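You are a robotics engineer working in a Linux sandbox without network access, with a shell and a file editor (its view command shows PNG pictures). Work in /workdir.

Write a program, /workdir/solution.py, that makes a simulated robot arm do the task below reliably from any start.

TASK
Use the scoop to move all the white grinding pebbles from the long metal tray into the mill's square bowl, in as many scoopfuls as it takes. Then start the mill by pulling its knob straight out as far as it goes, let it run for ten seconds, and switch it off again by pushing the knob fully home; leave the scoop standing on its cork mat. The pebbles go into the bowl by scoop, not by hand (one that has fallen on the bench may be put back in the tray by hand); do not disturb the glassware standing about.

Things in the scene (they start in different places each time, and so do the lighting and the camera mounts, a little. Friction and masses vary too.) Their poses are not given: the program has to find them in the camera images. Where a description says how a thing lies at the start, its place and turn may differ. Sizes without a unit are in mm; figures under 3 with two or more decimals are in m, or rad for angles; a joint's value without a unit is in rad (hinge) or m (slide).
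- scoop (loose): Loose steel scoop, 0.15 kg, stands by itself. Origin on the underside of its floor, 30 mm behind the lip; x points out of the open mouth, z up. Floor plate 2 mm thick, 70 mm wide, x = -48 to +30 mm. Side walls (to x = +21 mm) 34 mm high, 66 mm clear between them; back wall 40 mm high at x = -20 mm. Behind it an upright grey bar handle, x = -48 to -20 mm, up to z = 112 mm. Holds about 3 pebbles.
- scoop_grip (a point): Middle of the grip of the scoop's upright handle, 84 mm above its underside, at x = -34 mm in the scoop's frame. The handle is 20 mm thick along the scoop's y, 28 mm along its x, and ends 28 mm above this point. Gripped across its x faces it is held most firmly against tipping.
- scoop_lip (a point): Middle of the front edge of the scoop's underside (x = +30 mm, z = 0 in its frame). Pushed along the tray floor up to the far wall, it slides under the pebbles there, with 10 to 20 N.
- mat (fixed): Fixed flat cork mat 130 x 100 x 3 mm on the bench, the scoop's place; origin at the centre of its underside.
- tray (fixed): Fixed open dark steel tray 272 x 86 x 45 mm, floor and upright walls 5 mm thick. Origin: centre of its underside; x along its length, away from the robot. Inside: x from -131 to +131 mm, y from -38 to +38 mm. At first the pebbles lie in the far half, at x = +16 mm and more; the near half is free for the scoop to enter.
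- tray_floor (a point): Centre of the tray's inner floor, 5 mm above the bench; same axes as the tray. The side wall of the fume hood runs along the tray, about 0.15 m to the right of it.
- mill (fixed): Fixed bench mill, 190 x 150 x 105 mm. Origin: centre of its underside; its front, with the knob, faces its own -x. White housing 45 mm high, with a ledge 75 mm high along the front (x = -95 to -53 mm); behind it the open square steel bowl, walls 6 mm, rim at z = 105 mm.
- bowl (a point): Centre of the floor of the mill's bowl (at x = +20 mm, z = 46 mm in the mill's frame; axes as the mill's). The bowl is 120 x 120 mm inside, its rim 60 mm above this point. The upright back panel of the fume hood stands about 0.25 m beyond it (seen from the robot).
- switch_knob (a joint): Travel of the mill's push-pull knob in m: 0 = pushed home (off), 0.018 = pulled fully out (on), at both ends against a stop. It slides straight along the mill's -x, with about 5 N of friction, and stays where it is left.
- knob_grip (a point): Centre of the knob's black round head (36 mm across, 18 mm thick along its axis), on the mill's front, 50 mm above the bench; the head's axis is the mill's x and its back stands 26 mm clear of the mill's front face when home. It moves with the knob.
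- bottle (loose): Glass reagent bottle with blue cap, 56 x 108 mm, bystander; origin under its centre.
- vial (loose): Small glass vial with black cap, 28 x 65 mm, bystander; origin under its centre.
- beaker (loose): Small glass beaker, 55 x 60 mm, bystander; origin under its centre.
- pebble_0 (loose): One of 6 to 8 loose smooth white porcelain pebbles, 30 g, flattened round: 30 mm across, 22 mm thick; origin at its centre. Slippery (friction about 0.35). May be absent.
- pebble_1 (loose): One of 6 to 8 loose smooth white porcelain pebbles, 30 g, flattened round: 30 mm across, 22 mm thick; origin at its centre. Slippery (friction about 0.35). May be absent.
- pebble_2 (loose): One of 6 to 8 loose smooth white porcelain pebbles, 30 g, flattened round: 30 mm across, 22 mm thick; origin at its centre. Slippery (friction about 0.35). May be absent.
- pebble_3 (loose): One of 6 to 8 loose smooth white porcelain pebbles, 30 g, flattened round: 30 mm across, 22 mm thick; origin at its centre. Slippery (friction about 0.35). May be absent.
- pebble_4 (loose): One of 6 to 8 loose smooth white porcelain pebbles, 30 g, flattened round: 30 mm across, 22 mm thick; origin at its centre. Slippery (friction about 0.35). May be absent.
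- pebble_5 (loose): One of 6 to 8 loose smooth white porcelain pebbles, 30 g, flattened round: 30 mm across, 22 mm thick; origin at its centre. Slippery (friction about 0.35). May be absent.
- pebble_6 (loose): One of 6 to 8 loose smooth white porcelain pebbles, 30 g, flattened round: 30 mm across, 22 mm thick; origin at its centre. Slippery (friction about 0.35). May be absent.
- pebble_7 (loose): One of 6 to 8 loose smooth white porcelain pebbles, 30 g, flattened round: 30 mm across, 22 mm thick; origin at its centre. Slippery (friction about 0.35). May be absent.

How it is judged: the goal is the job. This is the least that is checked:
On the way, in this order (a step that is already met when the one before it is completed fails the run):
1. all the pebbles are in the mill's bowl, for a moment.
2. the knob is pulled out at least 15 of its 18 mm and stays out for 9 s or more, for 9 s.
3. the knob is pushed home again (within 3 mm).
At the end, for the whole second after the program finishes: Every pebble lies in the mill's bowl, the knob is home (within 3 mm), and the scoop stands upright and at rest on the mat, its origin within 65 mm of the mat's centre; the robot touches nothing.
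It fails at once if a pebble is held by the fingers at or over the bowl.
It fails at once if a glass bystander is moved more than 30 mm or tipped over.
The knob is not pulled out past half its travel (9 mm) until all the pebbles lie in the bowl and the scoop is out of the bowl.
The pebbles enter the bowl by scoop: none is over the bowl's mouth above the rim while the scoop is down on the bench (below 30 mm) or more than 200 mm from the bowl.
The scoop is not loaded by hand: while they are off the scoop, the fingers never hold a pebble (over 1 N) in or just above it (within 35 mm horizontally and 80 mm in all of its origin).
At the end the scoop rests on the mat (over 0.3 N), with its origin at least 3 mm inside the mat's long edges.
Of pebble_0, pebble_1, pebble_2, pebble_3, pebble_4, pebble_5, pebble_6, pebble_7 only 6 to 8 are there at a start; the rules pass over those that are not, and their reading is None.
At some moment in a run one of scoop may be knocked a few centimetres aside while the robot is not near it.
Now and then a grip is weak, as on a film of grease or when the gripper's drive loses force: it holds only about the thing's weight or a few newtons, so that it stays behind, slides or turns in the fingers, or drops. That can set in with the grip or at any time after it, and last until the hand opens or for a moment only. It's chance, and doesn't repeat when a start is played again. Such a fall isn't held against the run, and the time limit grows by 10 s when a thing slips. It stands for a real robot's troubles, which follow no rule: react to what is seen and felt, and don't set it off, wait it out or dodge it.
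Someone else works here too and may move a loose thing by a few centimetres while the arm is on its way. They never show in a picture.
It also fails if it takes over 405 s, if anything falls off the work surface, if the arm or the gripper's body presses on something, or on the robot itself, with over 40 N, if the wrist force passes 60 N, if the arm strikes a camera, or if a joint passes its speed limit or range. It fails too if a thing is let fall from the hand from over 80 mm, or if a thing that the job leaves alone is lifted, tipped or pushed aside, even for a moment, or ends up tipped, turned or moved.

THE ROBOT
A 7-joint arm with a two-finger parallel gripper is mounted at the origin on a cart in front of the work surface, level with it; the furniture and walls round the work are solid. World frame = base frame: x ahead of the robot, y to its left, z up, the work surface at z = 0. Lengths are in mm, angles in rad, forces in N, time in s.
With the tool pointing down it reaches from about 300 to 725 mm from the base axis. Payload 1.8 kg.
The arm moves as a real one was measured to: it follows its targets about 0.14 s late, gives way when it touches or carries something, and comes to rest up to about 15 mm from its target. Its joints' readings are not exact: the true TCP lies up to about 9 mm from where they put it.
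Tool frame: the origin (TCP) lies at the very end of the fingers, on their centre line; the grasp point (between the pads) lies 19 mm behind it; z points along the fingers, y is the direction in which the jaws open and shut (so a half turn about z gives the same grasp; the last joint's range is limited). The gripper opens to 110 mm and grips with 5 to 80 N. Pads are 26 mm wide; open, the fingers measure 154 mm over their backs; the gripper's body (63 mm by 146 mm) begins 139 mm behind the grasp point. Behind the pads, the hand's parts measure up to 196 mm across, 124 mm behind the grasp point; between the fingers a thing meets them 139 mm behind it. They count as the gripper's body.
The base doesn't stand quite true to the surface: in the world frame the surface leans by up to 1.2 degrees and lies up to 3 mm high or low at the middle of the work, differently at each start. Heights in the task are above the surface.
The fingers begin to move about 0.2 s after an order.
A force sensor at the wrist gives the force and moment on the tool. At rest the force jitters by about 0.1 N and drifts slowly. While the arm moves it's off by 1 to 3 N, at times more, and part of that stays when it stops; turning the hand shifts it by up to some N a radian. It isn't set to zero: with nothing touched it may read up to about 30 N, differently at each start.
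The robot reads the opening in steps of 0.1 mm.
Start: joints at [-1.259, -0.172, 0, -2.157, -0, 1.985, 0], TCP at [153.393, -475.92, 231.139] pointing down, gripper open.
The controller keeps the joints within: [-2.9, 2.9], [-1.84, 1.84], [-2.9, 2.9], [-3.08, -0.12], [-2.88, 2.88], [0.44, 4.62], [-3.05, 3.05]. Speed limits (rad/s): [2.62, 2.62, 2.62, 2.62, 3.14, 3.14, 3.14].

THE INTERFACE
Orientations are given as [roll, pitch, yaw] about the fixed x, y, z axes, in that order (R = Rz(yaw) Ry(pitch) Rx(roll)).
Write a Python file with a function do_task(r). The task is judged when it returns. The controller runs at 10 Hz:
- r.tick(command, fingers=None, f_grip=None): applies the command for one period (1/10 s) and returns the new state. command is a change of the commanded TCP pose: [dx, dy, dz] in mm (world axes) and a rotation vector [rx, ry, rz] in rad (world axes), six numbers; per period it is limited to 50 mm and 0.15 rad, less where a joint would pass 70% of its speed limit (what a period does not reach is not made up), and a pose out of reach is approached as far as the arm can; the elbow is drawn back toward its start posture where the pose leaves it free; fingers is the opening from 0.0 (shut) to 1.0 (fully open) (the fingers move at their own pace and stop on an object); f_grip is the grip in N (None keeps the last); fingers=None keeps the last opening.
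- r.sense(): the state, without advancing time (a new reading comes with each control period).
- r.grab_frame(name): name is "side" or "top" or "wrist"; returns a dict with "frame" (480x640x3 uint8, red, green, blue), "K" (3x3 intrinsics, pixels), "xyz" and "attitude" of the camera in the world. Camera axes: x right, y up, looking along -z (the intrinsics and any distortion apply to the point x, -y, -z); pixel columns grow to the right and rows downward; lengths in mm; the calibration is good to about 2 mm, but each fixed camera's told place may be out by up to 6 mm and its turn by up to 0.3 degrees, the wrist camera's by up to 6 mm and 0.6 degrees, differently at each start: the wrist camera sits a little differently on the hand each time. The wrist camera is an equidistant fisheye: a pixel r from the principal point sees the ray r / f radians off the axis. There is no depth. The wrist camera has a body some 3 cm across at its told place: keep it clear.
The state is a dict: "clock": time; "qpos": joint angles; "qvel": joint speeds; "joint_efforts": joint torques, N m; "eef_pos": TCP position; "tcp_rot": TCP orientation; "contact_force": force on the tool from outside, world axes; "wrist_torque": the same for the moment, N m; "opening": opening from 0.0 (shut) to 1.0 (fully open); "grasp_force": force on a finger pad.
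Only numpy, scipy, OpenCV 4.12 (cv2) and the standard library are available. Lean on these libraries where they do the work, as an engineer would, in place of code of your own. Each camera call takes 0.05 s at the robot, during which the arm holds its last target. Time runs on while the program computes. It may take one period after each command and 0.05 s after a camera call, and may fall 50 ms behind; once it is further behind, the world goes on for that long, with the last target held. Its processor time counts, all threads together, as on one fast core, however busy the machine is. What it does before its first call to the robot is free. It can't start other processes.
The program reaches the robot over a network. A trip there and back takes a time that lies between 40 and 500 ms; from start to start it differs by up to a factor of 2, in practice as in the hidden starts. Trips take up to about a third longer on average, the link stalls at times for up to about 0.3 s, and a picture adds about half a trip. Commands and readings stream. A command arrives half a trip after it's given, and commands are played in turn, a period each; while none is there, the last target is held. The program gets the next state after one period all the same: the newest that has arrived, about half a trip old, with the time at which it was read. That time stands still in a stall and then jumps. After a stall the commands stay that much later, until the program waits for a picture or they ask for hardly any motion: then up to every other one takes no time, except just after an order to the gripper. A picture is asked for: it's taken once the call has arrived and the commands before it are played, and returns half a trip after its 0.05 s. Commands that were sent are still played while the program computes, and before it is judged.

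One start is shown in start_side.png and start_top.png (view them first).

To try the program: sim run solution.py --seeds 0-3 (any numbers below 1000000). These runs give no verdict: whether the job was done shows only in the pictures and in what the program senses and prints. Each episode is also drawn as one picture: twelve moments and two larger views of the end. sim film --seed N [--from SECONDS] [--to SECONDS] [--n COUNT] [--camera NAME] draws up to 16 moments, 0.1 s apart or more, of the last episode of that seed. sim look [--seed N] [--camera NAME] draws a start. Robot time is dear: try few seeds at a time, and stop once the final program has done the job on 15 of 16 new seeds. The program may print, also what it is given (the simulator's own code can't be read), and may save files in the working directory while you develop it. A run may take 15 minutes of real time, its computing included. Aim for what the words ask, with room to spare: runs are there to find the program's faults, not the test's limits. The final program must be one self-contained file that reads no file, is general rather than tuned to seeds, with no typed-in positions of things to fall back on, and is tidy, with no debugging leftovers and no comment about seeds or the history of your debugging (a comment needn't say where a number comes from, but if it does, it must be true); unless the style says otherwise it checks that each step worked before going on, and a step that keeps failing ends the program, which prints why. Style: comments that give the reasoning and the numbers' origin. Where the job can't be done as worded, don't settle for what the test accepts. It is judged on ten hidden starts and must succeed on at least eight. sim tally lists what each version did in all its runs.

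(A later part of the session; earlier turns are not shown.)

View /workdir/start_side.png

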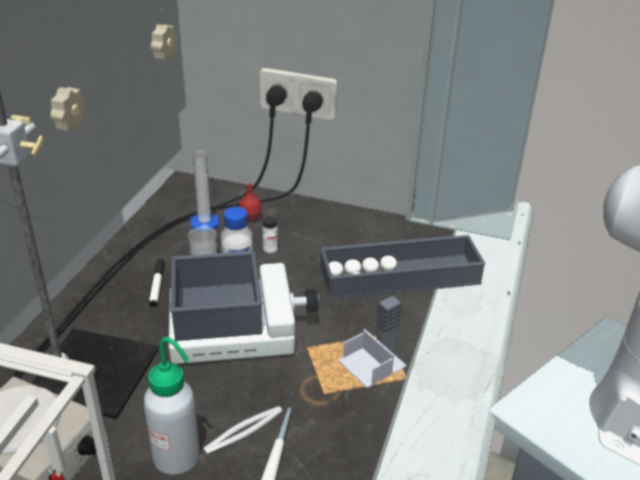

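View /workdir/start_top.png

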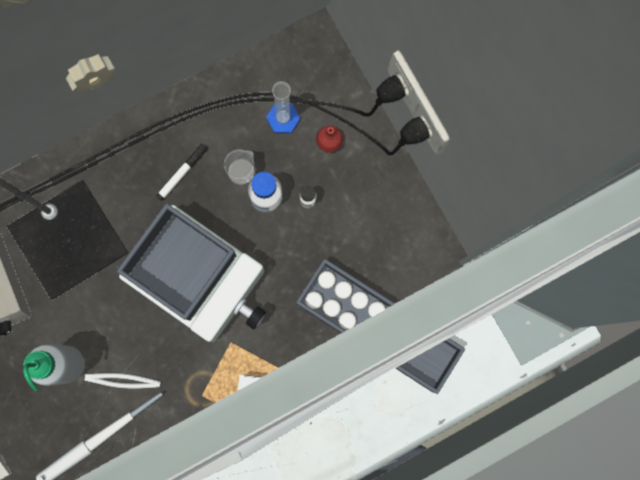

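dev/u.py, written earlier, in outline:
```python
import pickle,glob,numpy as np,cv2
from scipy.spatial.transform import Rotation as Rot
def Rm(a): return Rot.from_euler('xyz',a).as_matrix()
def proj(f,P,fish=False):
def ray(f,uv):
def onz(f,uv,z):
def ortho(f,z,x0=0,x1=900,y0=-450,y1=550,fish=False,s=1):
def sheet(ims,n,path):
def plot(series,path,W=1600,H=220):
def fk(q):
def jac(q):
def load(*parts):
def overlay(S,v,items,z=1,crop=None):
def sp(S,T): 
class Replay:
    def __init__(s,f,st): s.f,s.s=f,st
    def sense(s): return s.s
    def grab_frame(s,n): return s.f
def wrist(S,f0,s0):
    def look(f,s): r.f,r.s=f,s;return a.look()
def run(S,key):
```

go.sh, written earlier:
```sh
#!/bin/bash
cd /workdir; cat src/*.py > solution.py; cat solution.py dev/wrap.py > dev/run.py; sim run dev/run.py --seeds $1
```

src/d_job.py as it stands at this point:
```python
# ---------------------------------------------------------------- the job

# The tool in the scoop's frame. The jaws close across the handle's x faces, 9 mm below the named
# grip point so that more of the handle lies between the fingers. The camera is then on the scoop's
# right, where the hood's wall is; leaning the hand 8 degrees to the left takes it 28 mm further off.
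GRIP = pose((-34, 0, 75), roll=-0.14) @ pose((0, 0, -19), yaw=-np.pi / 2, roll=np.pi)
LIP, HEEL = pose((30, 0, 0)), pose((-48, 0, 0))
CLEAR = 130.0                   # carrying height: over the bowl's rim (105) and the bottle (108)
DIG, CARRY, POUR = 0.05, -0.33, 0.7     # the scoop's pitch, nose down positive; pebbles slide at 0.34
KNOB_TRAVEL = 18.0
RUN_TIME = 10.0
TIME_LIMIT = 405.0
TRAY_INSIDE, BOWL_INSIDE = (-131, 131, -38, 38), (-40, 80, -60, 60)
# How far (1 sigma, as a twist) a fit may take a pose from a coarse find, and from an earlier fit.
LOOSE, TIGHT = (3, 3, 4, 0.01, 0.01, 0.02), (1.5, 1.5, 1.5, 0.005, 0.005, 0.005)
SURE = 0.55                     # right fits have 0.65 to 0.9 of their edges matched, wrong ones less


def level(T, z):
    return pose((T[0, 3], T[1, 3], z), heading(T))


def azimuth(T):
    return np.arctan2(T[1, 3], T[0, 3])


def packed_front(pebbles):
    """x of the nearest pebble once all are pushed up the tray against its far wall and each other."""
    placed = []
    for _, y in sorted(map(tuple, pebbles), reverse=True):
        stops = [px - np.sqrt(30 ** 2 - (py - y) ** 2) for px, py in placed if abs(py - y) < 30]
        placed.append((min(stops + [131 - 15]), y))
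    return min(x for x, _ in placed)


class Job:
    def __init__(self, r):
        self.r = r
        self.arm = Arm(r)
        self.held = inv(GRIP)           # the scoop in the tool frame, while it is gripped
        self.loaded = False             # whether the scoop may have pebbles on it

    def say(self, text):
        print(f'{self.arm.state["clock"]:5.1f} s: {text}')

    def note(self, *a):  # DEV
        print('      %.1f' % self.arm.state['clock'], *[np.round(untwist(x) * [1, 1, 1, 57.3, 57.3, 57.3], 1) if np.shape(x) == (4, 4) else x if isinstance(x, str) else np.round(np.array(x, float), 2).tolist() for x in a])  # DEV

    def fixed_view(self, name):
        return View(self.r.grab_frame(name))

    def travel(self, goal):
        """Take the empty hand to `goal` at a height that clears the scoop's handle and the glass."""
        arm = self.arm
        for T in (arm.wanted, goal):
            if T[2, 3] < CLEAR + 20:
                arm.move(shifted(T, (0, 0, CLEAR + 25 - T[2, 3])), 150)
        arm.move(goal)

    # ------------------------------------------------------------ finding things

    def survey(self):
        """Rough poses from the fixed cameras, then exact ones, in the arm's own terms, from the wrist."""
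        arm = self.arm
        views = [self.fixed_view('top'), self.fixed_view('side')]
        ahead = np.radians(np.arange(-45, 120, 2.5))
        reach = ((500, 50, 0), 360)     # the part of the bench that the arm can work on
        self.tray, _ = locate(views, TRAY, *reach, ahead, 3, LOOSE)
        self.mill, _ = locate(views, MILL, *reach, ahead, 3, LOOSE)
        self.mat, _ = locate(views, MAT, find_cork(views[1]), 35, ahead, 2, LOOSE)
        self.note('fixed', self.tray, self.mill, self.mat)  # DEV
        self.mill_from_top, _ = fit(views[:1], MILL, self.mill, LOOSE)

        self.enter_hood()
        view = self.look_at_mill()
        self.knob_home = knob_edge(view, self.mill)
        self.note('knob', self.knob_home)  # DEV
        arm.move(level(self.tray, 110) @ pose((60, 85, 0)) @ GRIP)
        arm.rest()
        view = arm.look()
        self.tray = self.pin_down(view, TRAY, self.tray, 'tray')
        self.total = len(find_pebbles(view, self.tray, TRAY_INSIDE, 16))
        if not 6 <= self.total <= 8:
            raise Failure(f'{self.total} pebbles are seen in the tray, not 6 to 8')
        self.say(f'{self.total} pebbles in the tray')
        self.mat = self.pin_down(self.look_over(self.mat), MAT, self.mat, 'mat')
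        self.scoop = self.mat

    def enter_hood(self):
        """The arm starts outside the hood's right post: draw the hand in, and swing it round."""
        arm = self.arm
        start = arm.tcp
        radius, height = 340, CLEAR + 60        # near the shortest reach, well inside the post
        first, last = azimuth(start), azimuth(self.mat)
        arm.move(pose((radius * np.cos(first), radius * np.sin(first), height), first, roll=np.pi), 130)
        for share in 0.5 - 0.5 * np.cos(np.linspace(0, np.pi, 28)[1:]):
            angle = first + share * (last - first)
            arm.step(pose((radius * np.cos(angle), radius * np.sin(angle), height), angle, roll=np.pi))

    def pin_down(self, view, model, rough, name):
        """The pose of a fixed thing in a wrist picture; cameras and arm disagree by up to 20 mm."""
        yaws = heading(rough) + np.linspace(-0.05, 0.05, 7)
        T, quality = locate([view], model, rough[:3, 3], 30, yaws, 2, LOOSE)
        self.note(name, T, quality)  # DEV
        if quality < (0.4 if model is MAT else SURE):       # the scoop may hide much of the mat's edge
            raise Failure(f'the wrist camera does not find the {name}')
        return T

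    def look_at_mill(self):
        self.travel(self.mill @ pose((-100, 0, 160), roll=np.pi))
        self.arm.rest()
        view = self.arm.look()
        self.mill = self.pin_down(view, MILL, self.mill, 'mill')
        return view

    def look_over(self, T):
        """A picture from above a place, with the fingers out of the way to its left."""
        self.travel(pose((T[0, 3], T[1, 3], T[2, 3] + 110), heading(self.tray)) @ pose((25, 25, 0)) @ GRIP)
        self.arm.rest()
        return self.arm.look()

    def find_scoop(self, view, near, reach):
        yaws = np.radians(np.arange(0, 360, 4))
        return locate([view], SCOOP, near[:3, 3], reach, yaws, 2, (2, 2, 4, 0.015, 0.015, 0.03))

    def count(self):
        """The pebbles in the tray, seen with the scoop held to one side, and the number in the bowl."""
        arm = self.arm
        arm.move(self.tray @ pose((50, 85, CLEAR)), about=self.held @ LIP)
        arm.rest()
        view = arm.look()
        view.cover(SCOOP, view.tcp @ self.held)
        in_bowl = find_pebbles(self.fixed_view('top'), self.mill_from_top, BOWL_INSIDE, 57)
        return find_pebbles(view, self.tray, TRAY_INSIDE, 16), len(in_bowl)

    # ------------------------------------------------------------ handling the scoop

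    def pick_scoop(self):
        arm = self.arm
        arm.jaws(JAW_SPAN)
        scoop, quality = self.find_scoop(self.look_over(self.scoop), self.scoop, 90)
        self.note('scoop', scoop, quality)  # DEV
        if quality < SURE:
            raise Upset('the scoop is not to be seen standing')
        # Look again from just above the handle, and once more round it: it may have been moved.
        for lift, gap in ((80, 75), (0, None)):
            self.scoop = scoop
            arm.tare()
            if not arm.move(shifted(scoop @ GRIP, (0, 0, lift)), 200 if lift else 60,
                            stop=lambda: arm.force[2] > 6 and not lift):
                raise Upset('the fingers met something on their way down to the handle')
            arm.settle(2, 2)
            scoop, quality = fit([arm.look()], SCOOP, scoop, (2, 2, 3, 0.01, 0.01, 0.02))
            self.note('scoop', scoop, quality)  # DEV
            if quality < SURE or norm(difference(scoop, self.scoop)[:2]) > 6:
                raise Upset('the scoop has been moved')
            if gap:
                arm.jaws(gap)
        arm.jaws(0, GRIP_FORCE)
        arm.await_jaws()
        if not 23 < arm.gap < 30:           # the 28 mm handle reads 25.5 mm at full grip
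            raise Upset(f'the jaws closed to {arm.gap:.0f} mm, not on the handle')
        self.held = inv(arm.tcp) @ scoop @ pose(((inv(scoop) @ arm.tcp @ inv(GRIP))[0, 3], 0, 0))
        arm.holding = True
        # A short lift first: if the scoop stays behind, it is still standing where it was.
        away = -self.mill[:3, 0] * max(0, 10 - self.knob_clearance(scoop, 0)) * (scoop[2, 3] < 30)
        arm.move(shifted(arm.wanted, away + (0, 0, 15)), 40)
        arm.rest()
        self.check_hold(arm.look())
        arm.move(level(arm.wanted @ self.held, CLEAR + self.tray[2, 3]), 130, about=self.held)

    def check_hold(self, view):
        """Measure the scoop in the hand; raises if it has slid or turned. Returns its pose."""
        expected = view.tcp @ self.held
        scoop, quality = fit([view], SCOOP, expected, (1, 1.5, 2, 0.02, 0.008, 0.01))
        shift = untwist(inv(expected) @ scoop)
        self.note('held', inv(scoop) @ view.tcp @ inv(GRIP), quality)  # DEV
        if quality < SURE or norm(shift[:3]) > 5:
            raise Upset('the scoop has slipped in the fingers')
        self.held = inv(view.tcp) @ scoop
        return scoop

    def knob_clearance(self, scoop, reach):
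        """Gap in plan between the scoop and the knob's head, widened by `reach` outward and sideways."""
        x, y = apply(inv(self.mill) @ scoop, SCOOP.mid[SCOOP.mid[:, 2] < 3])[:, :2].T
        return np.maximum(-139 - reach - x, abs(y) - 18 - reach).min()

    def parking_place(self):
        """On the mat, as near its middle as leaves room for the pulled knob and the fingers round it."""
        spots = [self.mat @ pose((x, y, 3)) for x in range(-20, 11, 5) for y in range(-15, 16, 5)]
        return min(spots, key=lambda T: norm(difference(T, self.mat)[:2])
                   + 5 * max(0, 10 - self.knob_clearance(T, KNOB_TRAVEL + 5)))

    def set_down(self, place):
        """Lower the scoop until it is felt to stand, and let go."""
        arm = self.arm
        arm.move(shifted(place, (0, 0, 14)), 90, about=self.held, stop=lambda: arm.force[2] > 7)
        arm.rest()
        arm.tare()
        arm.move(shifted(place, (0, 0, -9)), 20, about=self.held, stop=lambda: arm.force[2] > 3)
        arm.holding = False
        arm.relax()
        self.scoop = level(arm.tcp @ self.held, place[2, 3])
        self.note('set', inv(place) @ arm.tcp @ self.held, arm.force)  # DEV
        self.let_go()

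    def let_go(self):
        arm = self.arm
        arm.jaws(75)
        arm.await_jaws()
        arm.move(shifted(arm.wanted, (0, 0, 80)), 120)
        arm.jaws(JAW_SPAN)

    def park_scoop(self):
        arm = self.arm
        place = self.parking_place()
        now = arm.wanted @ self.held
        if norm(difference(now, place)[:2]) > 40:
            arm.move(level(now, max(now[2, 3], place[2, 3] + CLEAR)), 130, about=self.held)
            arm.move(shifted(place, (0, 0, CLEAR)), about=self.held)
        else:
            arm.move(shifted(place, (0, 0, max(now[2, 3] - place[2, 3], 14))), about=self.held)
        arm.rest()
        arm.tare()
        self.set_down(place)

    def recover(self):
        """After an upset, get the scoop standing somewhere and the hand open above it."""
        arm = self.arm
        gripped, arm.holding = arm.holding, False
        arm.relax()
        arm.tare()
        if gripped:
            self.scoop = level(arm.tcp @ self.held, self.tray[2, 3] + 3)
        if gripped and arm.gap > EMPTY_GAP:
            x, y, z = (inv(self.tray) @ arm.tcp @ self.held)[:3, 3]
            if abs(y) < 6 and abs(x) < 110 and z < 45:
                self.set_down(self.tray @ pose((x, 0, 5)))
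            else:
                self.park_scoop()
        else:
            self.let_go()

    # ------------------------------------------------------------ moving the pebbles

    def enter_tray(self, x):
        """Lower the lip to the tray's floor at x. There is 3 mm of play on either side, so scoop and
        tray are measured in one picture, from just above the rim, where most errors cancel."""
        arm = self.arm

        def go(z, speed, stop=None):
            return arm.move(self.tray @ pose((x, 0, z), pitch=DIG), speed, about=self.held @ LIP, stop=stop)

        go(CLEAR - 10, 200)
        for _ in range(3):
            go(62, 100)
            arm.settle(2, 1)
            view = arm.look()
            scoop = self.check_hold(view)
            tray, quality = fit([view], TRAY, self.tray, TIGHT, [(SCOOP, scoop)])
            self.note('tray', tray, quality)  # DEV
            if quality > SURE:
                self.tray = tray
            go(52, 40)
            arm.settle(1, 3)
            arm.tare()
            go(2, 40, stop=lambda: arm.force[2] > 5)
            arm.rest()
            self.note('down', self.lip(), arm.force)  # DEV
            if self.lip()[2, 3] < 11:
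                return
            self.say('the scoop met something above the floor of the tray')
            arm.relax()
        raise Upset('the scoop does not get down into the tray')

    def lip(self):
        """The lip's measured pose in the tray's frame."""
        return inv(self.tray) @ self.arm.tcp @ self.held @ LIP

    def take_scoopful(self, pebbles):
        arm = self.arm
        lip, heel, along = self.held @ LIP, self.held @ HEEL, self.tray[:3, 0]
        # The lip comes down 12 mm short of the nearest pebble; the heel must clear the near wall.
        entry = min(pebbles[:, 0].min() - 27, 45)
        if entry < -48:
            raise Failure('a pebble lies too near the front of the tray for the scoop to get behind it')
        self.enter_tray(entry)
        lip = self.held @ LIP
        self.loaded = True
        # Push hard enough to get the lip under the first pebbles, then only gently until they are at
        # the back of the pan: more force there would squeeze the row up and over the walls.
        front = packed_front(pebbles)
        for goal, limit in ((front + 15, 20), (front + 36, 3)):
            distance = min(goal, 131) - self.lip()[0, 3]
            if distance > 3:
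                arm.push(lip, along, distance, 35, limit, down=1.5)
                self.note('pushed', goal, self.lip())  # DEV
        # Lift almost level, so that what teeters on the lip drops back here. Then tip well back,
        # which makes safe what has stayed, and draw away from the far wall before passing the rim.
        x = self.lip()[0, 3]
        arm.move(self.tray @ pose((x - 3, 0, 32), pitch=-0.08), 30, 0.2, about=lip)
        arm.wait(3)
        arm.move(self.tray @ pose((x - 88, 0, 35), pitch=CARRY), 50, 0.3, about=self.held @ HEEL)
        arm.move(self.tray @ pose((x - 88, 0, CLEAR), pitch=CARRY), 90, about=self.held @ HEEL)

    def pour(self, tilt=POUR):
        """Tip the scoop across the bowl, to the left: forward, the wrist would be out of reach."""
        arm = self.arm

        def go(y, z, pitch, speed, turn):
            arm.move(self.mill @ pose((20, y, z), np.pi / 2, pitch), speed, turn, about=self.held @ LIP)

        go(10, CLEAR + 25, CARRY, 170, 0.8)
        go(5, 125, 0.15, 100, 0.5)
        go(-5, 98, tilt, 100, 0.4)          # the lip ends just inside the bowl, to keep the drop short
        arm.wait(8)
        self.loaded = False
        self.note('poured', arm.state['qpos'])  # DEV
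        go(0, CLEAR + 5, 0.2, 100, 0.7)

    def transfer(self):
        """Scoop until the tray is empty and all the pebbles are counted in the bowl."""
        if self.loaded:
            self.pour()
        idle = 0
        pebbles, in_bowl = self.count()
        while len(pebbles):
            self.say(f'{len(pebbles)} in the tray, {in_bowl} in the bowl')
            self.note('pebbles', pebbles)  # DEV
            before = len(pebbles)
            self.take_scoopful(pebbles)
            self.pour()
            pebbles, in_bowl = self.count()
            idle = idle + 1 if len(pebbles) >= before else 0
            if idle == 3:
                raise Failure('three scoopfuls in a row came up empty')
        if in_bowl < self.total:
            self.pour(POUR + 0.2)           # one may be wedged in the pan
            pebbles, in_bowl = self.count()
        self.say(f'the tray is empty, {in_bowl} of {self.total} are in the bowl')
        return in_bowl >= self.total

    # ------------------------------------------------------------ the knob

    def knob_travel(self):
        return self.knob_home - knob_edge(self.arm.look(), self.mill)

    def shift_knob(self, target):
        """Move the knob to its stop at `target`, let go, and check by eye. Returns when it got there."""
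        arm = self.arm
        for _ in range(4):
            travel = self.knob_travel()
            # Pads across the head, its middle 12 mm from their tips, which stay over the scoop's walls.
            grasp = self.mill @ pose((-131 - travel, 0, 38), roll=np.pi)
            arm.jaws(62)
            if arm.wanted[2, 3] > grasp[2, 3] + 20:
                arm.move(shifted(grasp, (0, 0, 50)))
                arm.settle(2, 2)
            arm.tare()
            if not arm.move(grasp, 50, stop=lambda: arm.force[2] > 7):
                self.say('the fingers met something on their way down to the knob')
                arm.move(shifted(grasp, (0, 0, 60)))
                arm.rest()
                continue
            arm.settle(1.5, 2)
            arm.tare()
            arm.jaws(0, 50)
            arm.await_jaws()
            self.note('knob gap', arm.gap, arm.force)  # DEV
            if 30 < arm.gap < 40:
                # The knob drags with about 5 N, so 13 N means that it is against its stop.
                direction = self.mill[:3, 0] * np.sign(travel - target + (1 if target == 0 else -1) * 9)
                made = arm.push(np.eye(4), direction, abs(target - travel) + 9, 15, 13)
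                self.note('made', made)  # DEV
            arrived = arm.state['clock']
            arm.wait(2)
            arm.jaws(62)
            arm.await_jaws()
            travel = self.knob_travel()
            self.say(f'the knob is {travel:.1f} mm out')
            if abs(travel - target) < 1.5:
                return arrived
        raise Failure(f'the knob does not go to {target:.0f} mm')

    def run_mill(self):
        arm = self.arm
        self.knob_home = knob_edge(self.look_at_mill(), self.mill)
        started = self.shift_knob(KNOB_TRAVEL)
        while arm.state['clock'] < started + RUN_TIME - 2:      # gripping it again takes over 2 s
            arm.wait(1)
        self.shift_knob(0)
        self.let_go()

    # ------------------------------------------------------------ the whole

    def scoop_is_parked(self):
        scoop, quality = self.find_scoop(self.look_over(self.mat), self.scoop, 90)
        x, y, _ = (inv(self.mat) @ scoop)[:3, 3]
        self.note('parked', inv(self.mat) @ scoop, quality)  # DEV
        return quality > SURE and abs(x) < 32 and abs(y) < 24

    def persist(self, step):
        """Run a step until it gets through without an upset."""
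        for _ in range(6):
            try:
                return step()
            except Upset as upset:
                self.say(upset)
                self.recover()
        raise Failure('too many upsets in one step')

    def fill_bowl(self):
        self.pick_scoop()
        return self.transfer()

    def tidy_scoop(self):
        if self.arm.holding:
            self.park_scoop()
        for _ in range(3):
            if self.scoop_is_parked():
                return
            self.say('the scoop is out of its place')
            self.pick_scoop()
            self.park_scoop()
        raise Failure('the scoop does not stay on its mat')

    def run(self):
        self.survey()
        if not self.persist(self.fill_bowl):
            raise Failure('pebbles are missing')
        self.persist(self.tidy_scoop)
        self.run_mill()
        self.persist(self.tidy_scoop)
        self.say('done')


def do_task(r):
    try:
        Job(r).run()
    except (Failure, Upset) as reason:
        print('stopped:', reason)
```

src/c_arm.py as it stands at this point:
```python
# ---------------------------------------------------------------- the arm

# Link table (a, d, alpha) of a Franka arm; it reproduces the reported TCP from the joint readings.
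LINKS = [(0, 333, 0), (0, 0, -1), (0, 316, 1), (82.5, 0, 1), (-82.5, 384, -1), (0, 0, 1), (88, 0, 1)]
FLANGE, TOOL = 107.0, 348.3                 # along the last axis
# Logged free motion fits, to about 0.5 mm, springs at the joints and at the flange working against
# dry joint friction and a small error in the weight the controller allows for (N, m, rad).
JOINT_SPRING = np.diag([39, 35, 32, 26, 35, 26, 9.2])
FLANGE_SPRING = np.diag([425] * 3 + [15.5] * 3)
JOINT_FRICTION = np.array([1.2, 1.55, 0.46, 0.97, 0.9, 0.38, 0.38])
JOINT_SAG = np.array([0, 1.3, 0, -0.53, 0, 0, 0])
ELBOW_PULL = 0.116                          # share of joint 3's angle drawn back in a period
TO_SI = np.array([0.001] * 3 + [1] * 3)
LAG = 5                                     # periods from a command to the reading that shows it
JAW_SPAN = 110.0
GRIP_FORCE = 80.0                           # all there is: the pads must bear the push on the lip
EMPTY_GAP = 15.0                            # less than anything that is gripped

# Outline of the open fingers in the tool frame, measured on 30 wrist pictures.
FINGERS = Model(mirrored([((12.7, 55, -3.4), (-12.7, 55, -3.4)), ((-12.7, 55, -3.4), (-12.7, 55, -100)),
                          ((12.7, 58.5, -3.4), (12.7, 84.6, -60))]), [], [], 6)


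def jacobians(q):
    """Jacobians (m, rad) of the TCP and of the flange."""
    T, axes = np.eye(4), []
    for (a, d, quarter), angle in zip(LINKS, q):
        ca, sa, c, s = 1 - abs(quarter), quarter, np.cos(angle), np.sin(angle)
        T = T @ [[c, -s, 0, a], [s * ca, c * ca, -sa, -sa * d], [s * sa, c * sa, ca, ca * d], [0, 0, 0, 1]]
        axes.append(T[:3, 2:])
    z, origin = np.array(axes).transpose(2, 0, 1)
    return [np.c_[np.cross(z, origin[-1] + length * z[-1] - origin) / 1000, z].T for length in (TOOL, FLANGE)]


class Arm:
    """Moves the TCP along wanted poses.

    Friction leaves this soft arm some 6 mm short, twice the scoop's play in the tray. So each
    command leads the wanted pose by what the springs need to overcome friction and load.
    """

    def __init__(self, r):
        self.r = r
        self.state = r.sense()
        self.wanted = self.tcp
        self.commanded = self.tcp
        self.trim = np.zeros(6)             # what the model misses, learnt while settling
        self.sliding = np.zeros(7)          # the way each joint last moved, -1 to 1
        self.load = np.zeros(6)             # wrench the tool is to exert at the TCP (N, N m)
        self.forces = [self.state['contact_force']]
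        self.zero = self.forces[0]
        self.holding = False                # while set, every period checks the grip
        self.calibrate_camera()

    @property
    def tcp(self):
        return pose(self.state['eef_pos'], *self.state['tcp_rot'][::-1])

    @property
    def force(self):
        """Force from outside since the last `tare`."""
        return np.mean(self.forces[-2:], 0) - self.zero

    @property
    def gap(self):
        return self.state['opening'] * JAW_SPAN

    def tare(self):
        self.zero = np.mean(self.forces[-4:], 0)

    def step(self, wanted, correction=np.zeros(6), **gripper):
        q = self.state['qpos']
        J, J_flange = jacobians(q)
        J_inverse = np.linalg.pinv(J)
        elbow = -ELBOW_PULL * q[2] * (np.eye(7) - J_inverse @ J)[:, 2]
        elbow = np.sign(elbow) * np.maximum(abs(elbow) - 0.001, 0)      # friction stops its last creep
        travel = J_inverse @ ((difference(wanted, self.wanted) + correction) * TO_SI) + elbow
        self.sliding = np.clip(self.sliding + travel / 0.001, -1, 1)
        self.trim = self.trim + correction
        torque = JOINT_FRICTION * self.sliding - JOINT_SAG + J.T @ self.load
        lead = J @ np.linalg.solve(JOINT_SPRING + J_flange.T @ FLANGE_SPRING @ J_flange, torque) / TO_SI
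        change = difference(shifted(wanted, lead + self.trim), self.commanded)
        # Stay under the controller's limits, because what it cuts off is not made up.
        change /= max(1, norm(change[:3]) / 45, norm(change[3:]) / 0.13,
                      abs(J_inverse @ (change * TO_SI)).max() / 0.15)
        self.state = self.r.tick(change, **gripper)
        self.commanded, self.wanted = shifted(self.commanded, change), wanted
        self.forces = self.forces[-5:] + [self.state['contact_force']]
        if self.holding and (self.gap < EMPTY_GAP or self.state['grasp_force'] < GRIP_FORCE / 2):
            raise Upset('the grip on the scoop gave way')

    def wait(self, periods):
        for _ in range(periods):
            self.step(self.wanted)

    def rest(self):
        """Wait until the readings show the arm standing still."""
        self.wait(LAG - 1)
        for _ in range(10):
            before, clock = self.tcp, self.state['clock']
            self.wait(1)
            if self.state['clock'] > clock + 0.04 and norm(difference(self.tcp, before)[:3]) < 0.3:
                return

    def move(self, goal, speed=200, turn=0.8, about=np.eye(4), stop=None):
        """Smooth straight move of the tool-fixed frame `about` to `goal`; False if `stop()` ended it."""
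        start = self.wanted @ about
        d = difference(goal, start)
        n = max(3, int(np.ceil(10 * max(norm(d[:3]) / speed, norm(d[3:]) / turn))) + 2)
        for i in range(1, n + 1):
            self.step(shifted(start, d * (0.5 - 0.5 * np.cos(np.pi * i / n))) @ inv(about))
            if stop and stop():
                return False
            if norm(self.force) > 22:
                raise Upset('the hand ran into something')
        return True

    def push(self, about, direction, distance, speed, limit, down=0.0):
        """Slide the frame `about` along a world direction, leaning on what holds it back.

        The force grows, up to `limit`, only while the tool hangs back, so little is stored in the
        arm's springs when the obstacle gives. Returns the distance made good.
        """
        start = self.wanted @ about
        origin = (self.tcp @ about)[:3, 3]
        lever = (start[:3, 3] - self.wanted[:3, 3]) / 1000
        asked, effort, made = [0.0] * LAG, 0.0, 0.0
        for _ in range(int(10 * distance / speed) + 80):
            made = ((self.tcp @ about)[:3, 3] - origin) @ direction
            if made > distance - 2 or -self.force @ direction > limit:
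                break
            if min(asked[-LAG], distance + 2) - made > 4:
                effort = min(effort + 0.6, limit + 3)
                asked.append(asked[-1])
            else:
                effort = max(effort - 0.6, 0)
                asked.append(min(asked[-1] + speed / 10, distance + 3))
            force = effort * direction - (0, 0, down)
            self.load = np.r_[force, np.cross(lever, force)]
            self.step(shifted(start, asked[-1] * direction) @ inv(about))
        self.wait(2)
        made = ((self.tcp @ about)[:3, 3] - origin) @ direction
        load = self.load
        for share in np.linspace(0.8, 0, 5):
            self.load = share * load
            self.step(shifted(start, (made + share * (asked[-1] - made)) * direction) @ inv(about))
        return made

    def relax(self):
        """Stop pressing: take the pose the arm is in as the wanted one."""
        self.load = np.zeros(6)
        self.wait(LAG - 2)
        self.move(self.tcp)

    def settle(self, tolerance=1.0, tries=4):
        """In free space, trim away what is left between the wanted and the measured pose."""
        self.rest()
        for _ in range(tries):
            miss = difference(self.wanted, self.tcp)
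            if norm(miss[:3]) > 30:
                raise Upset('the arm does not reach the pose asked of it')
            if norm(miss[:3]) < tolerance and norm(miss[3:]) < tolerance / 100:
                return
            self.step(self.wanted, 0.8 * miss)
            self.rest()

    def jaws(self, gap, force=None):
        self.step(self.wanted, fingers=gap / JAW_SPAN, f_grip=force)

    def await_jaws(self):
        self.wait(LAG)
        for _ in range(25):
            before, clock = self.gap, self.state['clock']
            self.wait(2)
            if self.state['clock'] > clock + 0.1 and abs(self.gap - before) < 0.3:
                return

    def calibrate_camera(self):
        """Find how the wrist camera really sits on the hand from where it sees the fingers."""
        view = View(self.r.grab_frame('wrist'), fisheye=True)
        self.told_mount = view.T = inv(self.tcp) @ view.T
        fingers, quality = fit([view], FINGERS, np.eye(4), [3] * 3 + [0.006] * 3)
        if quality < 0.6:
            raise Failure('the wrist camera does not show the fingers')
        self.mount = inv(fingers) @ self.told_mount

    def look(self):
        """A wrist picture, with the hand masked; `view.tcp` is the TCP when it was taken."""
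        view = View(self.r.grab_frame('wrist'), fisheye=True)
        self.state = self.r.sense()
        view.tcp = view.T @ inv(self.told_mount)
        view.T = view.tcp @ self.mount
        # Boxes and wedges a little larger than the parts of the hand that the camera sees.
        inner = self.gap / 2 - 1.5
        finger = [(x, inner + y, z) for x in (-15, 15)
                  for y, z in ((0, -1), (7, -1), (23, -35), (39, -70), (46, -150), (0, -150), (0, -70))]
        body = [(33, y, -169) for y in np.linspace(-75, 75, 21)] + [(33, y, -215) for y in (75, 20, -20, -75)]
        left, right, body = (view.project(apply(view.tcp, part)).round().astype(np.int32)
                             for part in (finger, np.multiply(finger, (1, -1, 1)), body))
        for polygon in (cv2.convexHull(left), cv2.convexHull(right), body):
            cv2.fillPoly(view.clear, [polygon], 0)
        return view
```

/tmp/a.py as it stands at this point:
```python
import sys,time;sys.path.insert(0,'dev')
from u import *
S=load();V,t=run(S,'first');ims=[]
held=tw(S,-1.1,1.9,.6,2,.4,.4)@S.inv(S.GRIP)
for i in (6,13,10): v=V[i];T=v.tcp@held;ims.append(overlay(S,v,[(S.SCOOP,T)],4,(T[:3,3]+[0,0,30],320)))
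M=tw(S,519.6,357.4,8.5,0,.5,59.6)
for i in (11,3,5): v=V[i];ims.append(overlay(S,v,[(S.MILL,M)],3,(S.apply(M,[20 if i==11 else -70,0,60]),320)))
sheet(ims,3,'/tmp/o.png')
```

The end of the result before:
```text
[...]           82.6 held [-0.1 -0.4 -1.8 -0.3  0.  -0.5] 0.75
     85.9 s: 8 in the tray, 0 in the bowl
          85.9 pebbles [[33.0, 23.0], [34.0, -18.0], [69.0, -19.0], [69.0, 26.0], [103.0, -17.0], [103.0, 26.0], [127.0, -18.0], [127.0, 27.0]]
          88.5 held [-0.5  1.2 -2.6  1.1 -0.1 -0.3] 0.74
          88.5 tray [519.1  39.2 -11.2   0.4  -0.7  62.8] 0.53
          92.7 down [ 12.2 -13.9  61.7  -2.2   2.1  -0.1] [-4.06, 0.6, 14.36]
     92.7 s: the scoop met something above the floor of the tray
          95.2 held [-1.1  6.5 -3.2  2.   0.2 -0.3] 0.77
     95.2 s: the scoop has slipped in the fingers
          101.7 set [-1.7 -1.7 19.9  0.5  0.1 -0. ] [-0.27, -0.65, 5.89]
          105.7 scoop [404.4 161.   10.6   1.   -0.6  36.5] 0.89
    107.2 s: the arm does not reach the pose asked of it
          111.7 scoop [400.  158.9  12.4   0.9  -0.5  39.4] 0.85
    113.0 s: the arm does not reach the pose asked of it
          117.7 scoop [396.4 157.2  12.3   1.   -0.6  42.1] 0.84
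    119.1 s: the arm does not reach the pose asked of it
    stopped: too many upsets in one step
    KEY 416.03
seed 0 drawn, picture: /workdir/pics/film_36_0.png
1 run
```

```bash
cd /workdir; python3 - <<'E'
s=open('src/d_job.py').read()
s=s.replace('''        T, quality = locate([view], model, rough[:3, 3], 30, yaws, 2, LOOSE)
''','''        T, quality = max((locate([view], model, (*rough[:2, 3], z), 30, yaws, 2, (3, 3, 8, 0.01, 0.01, 0.02))
                          for z in (-12, 0, 12)), key=lambda result: result[1])
''')
s=s.replace("        arm.relax()\n        arm.tare()\n        if gripped:","        arm.relax()\n        arm.trim = np.zeros(6)\n        arm.tare()\n        if gripped:")
open('src/d_job.py','w').write(s)
s=open('src/c_arm.py').read()
s=s.replace("self.trim = self.trim + correction","self.trim = np.clip(self.trim + correction, -MAX_TRIM, MAX_TRIM)")
s=s.replace("TO_SI =","MAX_TRIM = np.array([12] * 3 + [0.04] * 3)  # more than this is not a flaw of the model\nTO_SI =")
s=s.replace("if norm(miss[:3]) > 30:\n                raise Upset('the arm does not reach the pose asked of it')","if norm(miss[:3]) > 25 or norm(self.force) > 8:\n                raise Upset('something keeps the arm from its pose')")
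open('src/c_arm.py','w').write(s)
E
cat > /tmp/a.py <<'E'
import sys,time;sys.path.insert(0,'dev')
from u import *
S=load();V,t=run(S,'416.03');ims=[]
J=S.Job.__new__(S.Job);J.note=lambda n,T,q:print(n,sp(S,T),q)
t0=time.process_time()
M=J.pin_down(V[3],S.MILL,tw(S,524.2,336.4,-6.9,0,0,45.8),'m');T=J.pin_down(V[4],S.TRAY,tw(S,514.5,51,-8.8,0,0,62.4),'t');A=J.pin_down(V[5],S.MAT,tw(S,399.7,153.5,-10,0,0,37.3),'a')
print(time.process_time()-t0,S.knob_edge(V[3],M),S.find_pebbles(V[4],T,S.TRAY_INSIDE,16))
ims=[overlay(S,V[3],[(S.MILL,M)]),overlay(S,V[4],[(S.TRAY,T)]),overlay(S,V[5],[(S.MAT,A)])]+[overlay(S,V[i],[]) for i in (7,8,9,10,11,12)]
sheet(ims,3,'/tmp/o.png')
E
python3 /tmp/a.py
```

View /tmp/o.png

```text
m (526.6 340.9 12.6 | -0.3 -0.4 46.1) 0.7721003496992688
t (519.6 53.3 8.9 | -0.4 -0.2 62.8) 0.8249993538180423
a (403.1 159.0 9.0 | 0.0 -0.0 37.6) 0.8922580543747054
0.44447170999999996 -122.0 [[ 16.  19.]
 [ 18. -21.]
 [ 51. -22.]
 [ 51.  22.]
 [ 83. -19.]
 [ 83.  23.]
 [117. -21.]
 [117.  22.]]
```

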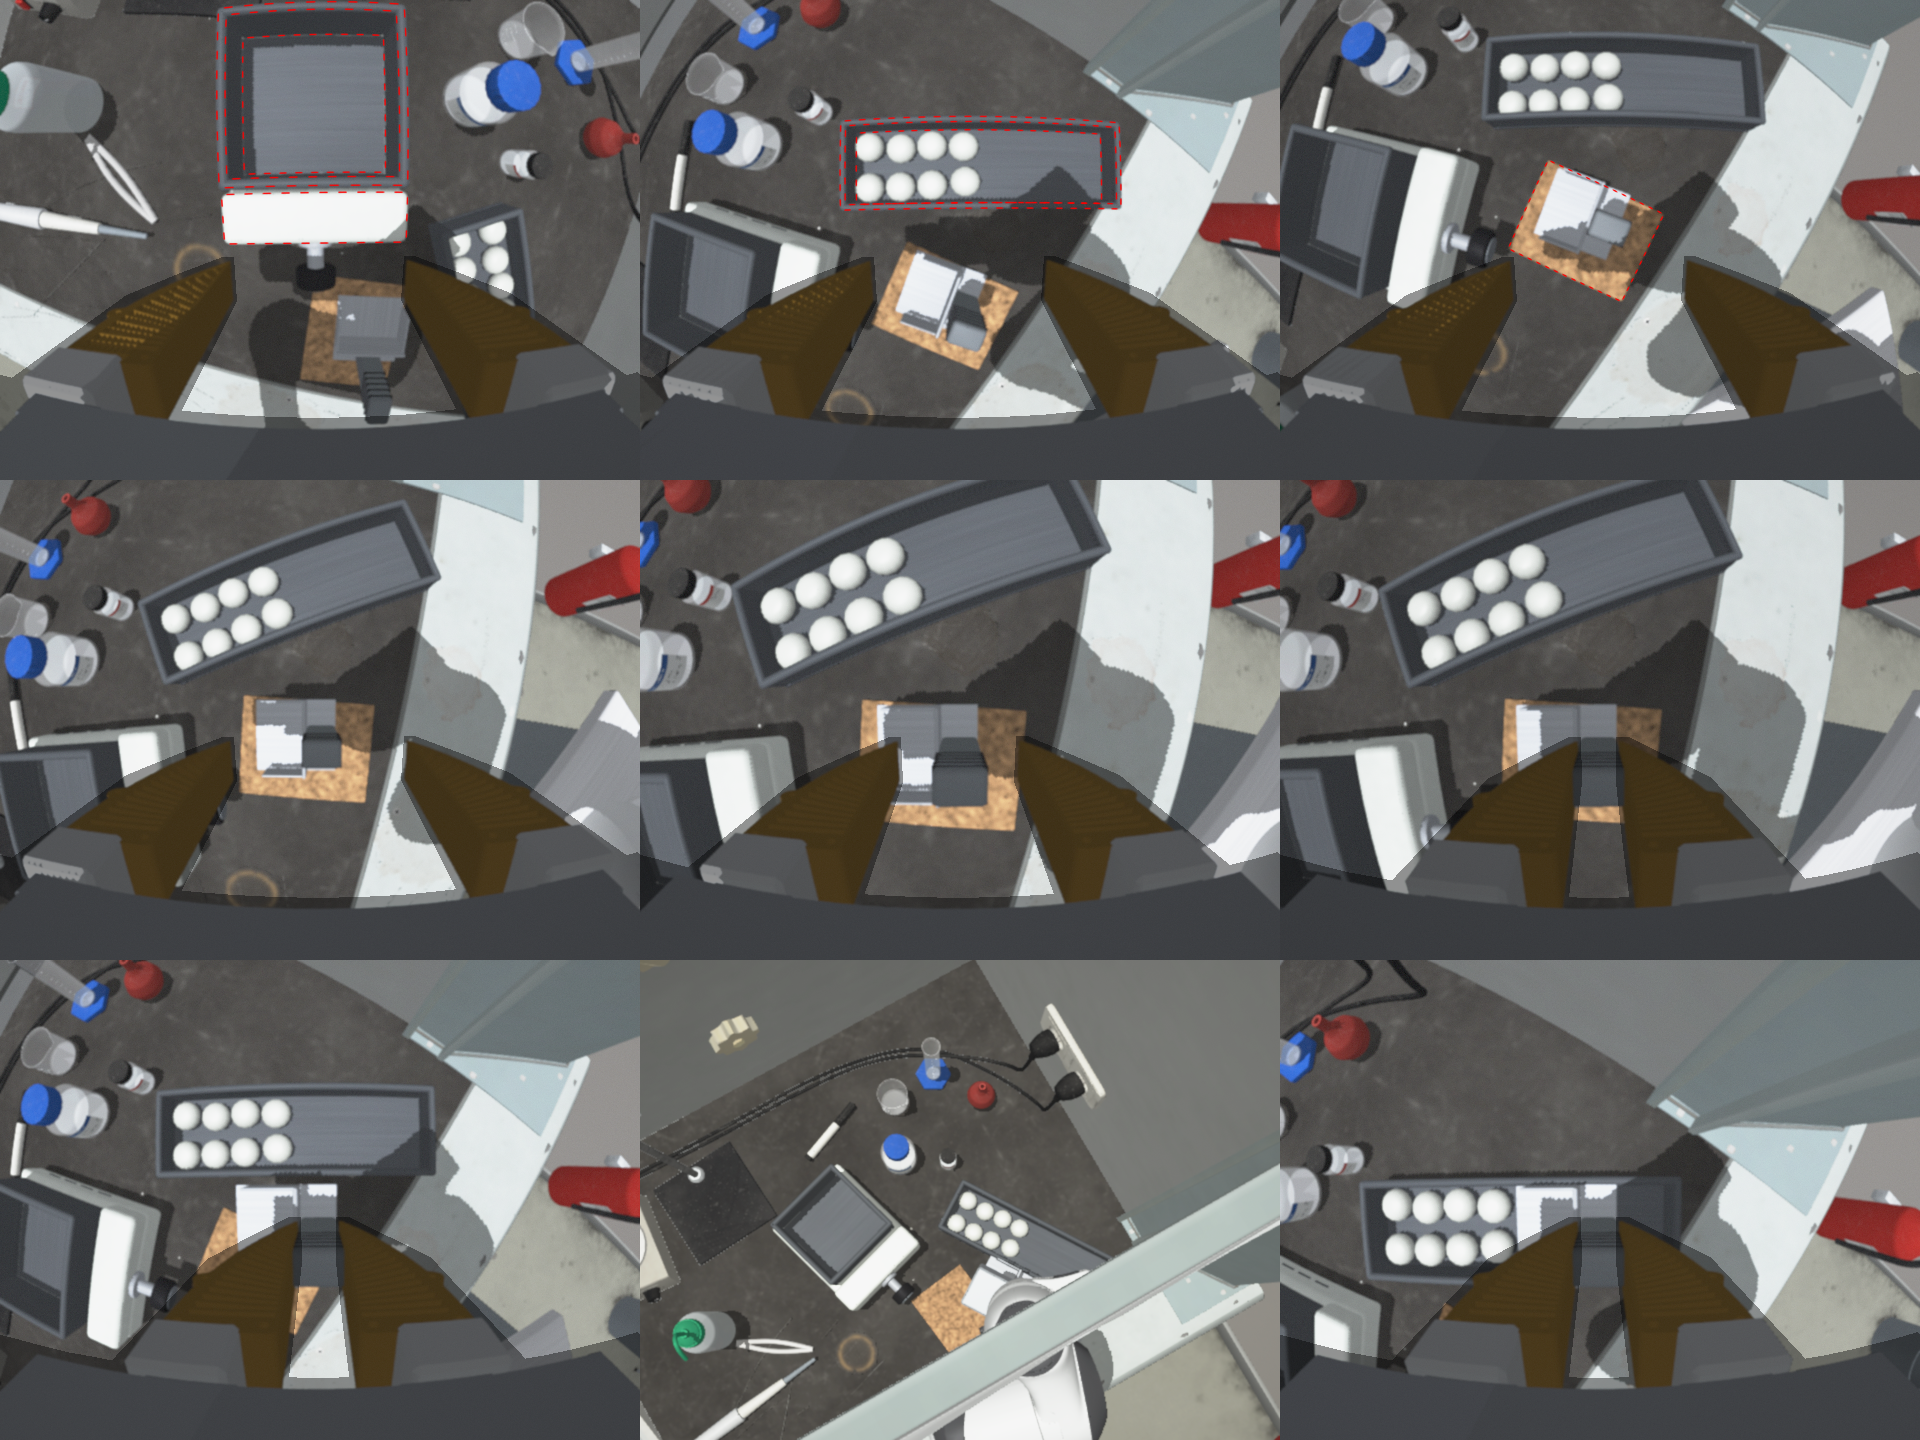

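```bash
cd /workdir; sed -i 's/pose((-100, 0, 160), roll=np.pi)/pose((-88, 0, 165), roll=np.pi)/' src/d_job.py; dev/go.sh 0,20 || dev/go.sh 0
```

```text
seed 0: ran (170.27 s, 1.62 s of it while the program computed)
  peaks (forces smoothed over 0.04 s; joint_speed as a share of its limit): {'wrist_N': 14.7, 'joint_speed': 0.35}; upsets: ['scoop knocked at 114.2 s']
  printed:
          0.0 fixed [514.5  51.   -8.8   0.2  -0.4  62.4] [524.2 336.4  -6.9   0.4  -0.2  45.8] [399.7 153.5 -10.7  -0.3  -0.2  37.3]
          8.1 mill [526.8 340.9  12.4  -0.2  -0.7  46.1] 0.75
          8.1 knob -122.0
          10.9 tray [519.6  53.4   8.8  -0.4  -0.4  62.8] 0.81
     10.9 s: 8 pebbles in the tray
          13.0 mat [403.1 159.    9.    0.   -0.   37.5] 0.91
          14.4 scoop [427.1 159.5  14.    0.6  -0.3  41.7] 0.86
          16.2 scoop [427.6 158.8  15.6   1.3  -0.4  41.5] 0.8
          18.7 scoop [427.6 158.3  14.3   1.5  -0.3  41.6] 0.77
          20.9 held [-0.2 -0.5  1.   1.1 -0.2 -0.2] 0.8
     23.9 s: 8 in the tray, 0 in the bowl
          23.9 pebbles [[17.0, 18.0], [18.0, -21.0], [51.0, -22.0], [51.0, 21.0], [83.0, -19.0], [84.0, 22.0], [117.0, 21.0], [118.0, -21.0]]
          28.0 held [-0.2 -1.   1.2 -0.2 -0.1 -0.6] 0.83
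          28.0 tray [520.4  52.   10.4   0.1  -0.2  62.9] 0.74
          33.1 down [-9.8 -2.4  5.3 -0.3  2.8 -0.1] [-0.46, -0.0, 2.14]
          35.7 pushed 41.18 [41.8 -2.3  5.6 -0.1  2.9 -0.1]
          37.4 pushed 62.18 [62.  -2.1  5.8 -0.1  3.  -0. ]
          46.8 poured [0.84, 0.2, 0.02, -1.99, -0.88, 2.12, 0.52]
     50.9 s: 6 in the tray, 2 in the bowl
          50.9 pebbles [[40.0, 25.0], [56.0, -17.0], [90.0, 26.0], [93.0, -6.0], [120.0, -20.0], [121.0, 23.0]]
          54.4 held [ 0.2 -1.1  1.  -0.3 -0.2 -0.8] 0.77
          54.4 tray [520.3  51.8  11.1   0.4  -0.1  63. ] 0.77
          58.6 down [13.3 -2.   5.  -0.2  2.8 -0. ] [-0.45, -0.08, 1.72]
          61.3 pushed 71.17 [71.9 -1.8  5.4 -0.1  3.  -0. ]
          62.8 pushed 92.17 [81.2 -2.   5.4 -0.1  3.6  0.1]
          72.2 poured [0.83, 0.2, 0.02, -1.99, -0.88, 2.13, 0.52]
     76.3 s: 4 in the tray, 4 in the bowl
          76.3 pebbles [[76.0, 25.0], [97.0, -3.0], [119.0, -24.0], [120.0, 24.0]]
          80.0 held [ 0.2 -1.   0.9 -0.3 -0.2 -0.8] 0.79
          80.0 tray [520.2  52.4  10.4   0.7  -0.   63.1] 0.76
          84.1 down [45.8 -2.   5.9 -0.3  2.8 -0. ] [-0.18, -0.2, 1.82]
          87.5 pushed 98.81 [108.3  -2.2   6.7  -0.7   3.    0.5]
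          89.0 pushed 119.81 [118.4  -2.3   6.5  -0.5   3.3   0.4]
          98.5 poured [0.82, 0.19, 0.03, -2.0, -0.88, 2.13, 0.52]
    102.8 s: the tray is empty, 8 of 8 are in the bowl
          109.3 set [ 2.8 -3.3  3.4 -0.3 -0.6  0. ] [-1.18, -0.66, 4.66]
          112.9 parked [ 2.7 -3.8  4.6  0.7 -0.7 -0.7] 0.83
          116.5 mill [526.1 341.5  13.2   0.   -0.4  46.1] 0.74
          121.9 knob gap 32.45 [0.35, -0.02, -0.07]
          127.4 made 19.03
    128.9 s: the knob is 18.0 mm out
          137.5 knob gap 32.45 [0.63, -0.9, -0.35]
          143.2 made 19.08
    144.7 s: the knob is 0.0 mm out
          149.6 parked [-15.2 -53.8   4.7   0.7  -0.6   3.4] 0.78
    149.6 s: the scoop is out of its place
          151.2 scoop [423.8 107.2  14.5   1.5  -0.2  41.2] 0.77
          152.9 scoop [424.8 104.8  17.1   1.6  -0.7  40.2] 0.73
          155.6 scoop [425.2 104.8  11.1   2.6  -0.6  40.3] 0.74
          157.8 held [-0.4  0.4  5.9 -2.5 -0.  -0. ] 0.9
          165.0 set [ 2.4 -2.9  0.7 -0.4 -0.5 -0.2] [-1.93, -0.39, 7.19]
          168.7 parked [ 1.7 -2.2  4.6  0.7 -0.8  0.3] 0.84
    168.7 s: done
    KEY 416.03
seed 20: ran (154.72 s, 1.38 s of it while the program computed)
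  peaks (forces smoothed over 0.04 s; joint_speed as a share of its limit): {'wrist_N': 6.05, 'joint_speed': 0.4}
  printed:
          0.0 fixed [461.  -57.6   8.1  -0.4  -0.1  52.4] [501.4 335.1   3.4  -0.5  -0.4  53.5] [419.8 127.3   0.1   0.    0.2  47.9]
          8.1 mill [508.1 346.8   7.2   0.1  -1.3  53.6] 0.73
          8.1 knob -121.25
          11.2 tray [466.1 -48.4  15.7  -0.2  -0.1  52.2] 0.77
     11.2 s: 6 pebbles in the tray
          13.3 mat [420.6 131.9   5.2  -0.   -0.1  48. ] 0.88
          14.5 scoop [427.7 121.4  10.4  -1.1  -0.1  88.8] 0.87
          18.4 scoop [428.3 119.8  10.4  -1.1  -0.2  88.9] 0.85
          20.9 scoop [428.1 119.5   9.2  -0.8  -0.1  89. ] 0.82
     21.8 s: the grip on the scoop gave way
          26.8 set [ 1.  -3.2 -2.9 -0.3 -0.3  0. ] [-1.03, -0.6, 4.96]
          31.0 scoop [422.2 130.8   9.9  -0.4  -1.   48. ] 0.83
          32.7 scoop [422.2 130.3   8.9  -0.5  -0.8  48.5] 0.87
          35.5 scoop [422.1 129.9   8.1  -0.4  -0.8  48.5] 0.84
          37.7 held [-0.   0.6  0.  -0.4  0.1  0.2] 0.87
     40.9 s: 6 in the tray, 0 in the bowl
          40.9 pebbles [[17.0, -24.0], [50.0, -22.0], [50.0, 17.0], [81.0, -21.0], [114.0, 19.0], [116.0, -23.0]]
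          44.5 held [ 0.1  0.3 -0.6 -0.6  0.2  0.1] 0.86
          44.5 tray [468.5 -49.3  12.5  -0.5  -0.1  52.3] 0.78
          49.5 down [-9.6 -0.9  2.6 -0.1  2.9  0. ] [0.03, 0.17, -0.04]
          52.0 pushed 41.15 [41.6 -0.8  2.5  0.1  3.   0. ]
          53.7 pushed 62.15 [62.1 -1.2  2.6  0.1  3.  -0.1]
          63.7 poured [0.78, 0.11, 0.08, -2.14, -0.96, 2.25, 0.51]
     68.2 s: 5 in the tray, 1 in the bowl
          68.2 pebbles [[58.0, 26.0], [68.0, -6.0], [88.0, -24.0], [114.0, 22.0], [120.0, -24.0]]
          71.5 held [ 0.3  0.3 -1.7 -0.9  0.2 -0.1] 0.87
          71.5 tray [468.9 -48.4  11.1  -0.5  -0.3  52.3] 0.81
          76.5 down [31.5 -1.9  5.3 -0.3  2.9  0.3] [-0.35, -0.34, 1.43]
          78.9 pushed 77.0 [78.  -1.4  5.1 -0.1  3.   0.4]
          80.8 pushed 98.0 [102.4  -0.4   5.2  -0.1   3.    0.4]
          90.7 poured [0.77, 0.1, 0.08, -2.16, -0.97, 2.26, 0.51]
     95.4 s: 2 in the tray, 4 in the bowl
          95.4 pebbles [[118.0, -25.0], [118.0, 9.0]]
          98.8 held [ 0.3  0.3 -1.7 -0.7  0.1 -0.2] 0.85
          98.8 tray [468.7 -48.1  10.6  -0.4  -0.3  52.2] 0.81
          104.1 down [45.1 -2.8  5.6 -0.1  2.6 -0.2] [-0.44, -0.08, 1.79]
          107.9 pushed 131.0 [131.1  -2.4   5.5   0.1   2.9  -0.2]
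          117.7 poured [0.78, 0.1, 0.08, -2.15, -0.96, 2.25, 0.51]
    122.3 s: the tray is empty, 6 of 6 are in the bowl
          128.6 set [ 1.3 -5.   3.1 -0.4 -0.6 -0.2] [-1.91, -0.01, 6.43]
          132.5 parked [ 1.  -6.2  6.1 -0.9 -1.2 -1.1] 0.85
          135.6 mill [507.4 346.7   7.3   0.1  -1.   53.6] 0.7
          141.5 knob gap 29.91 [-0.69, -0.56, 0.97]
    143.0 s: the knob is -0.2 mm out
          144.9 knob gap 29.91 [0.18, 0.01, -0.2]
    146.4 s: the knob is -0.2 mm out
          148.4 knob gap 29.91 [0.32, -0.21, -0.29]
    149.8 s: the knob is -0.2 mm out
          151.8 knob gap 29.91 [0.25, 0.06, -0.33]
    153.3 s: the knob is -0.2 mm out
    stopped: the knob does not go to 18 mm
    KEY 405.26
seed 0 drawn, picture: /workdir/pics/film_38_0.png
seed 20 drawn, picture: /workdir/pics/film_38_20.png
2 run
```

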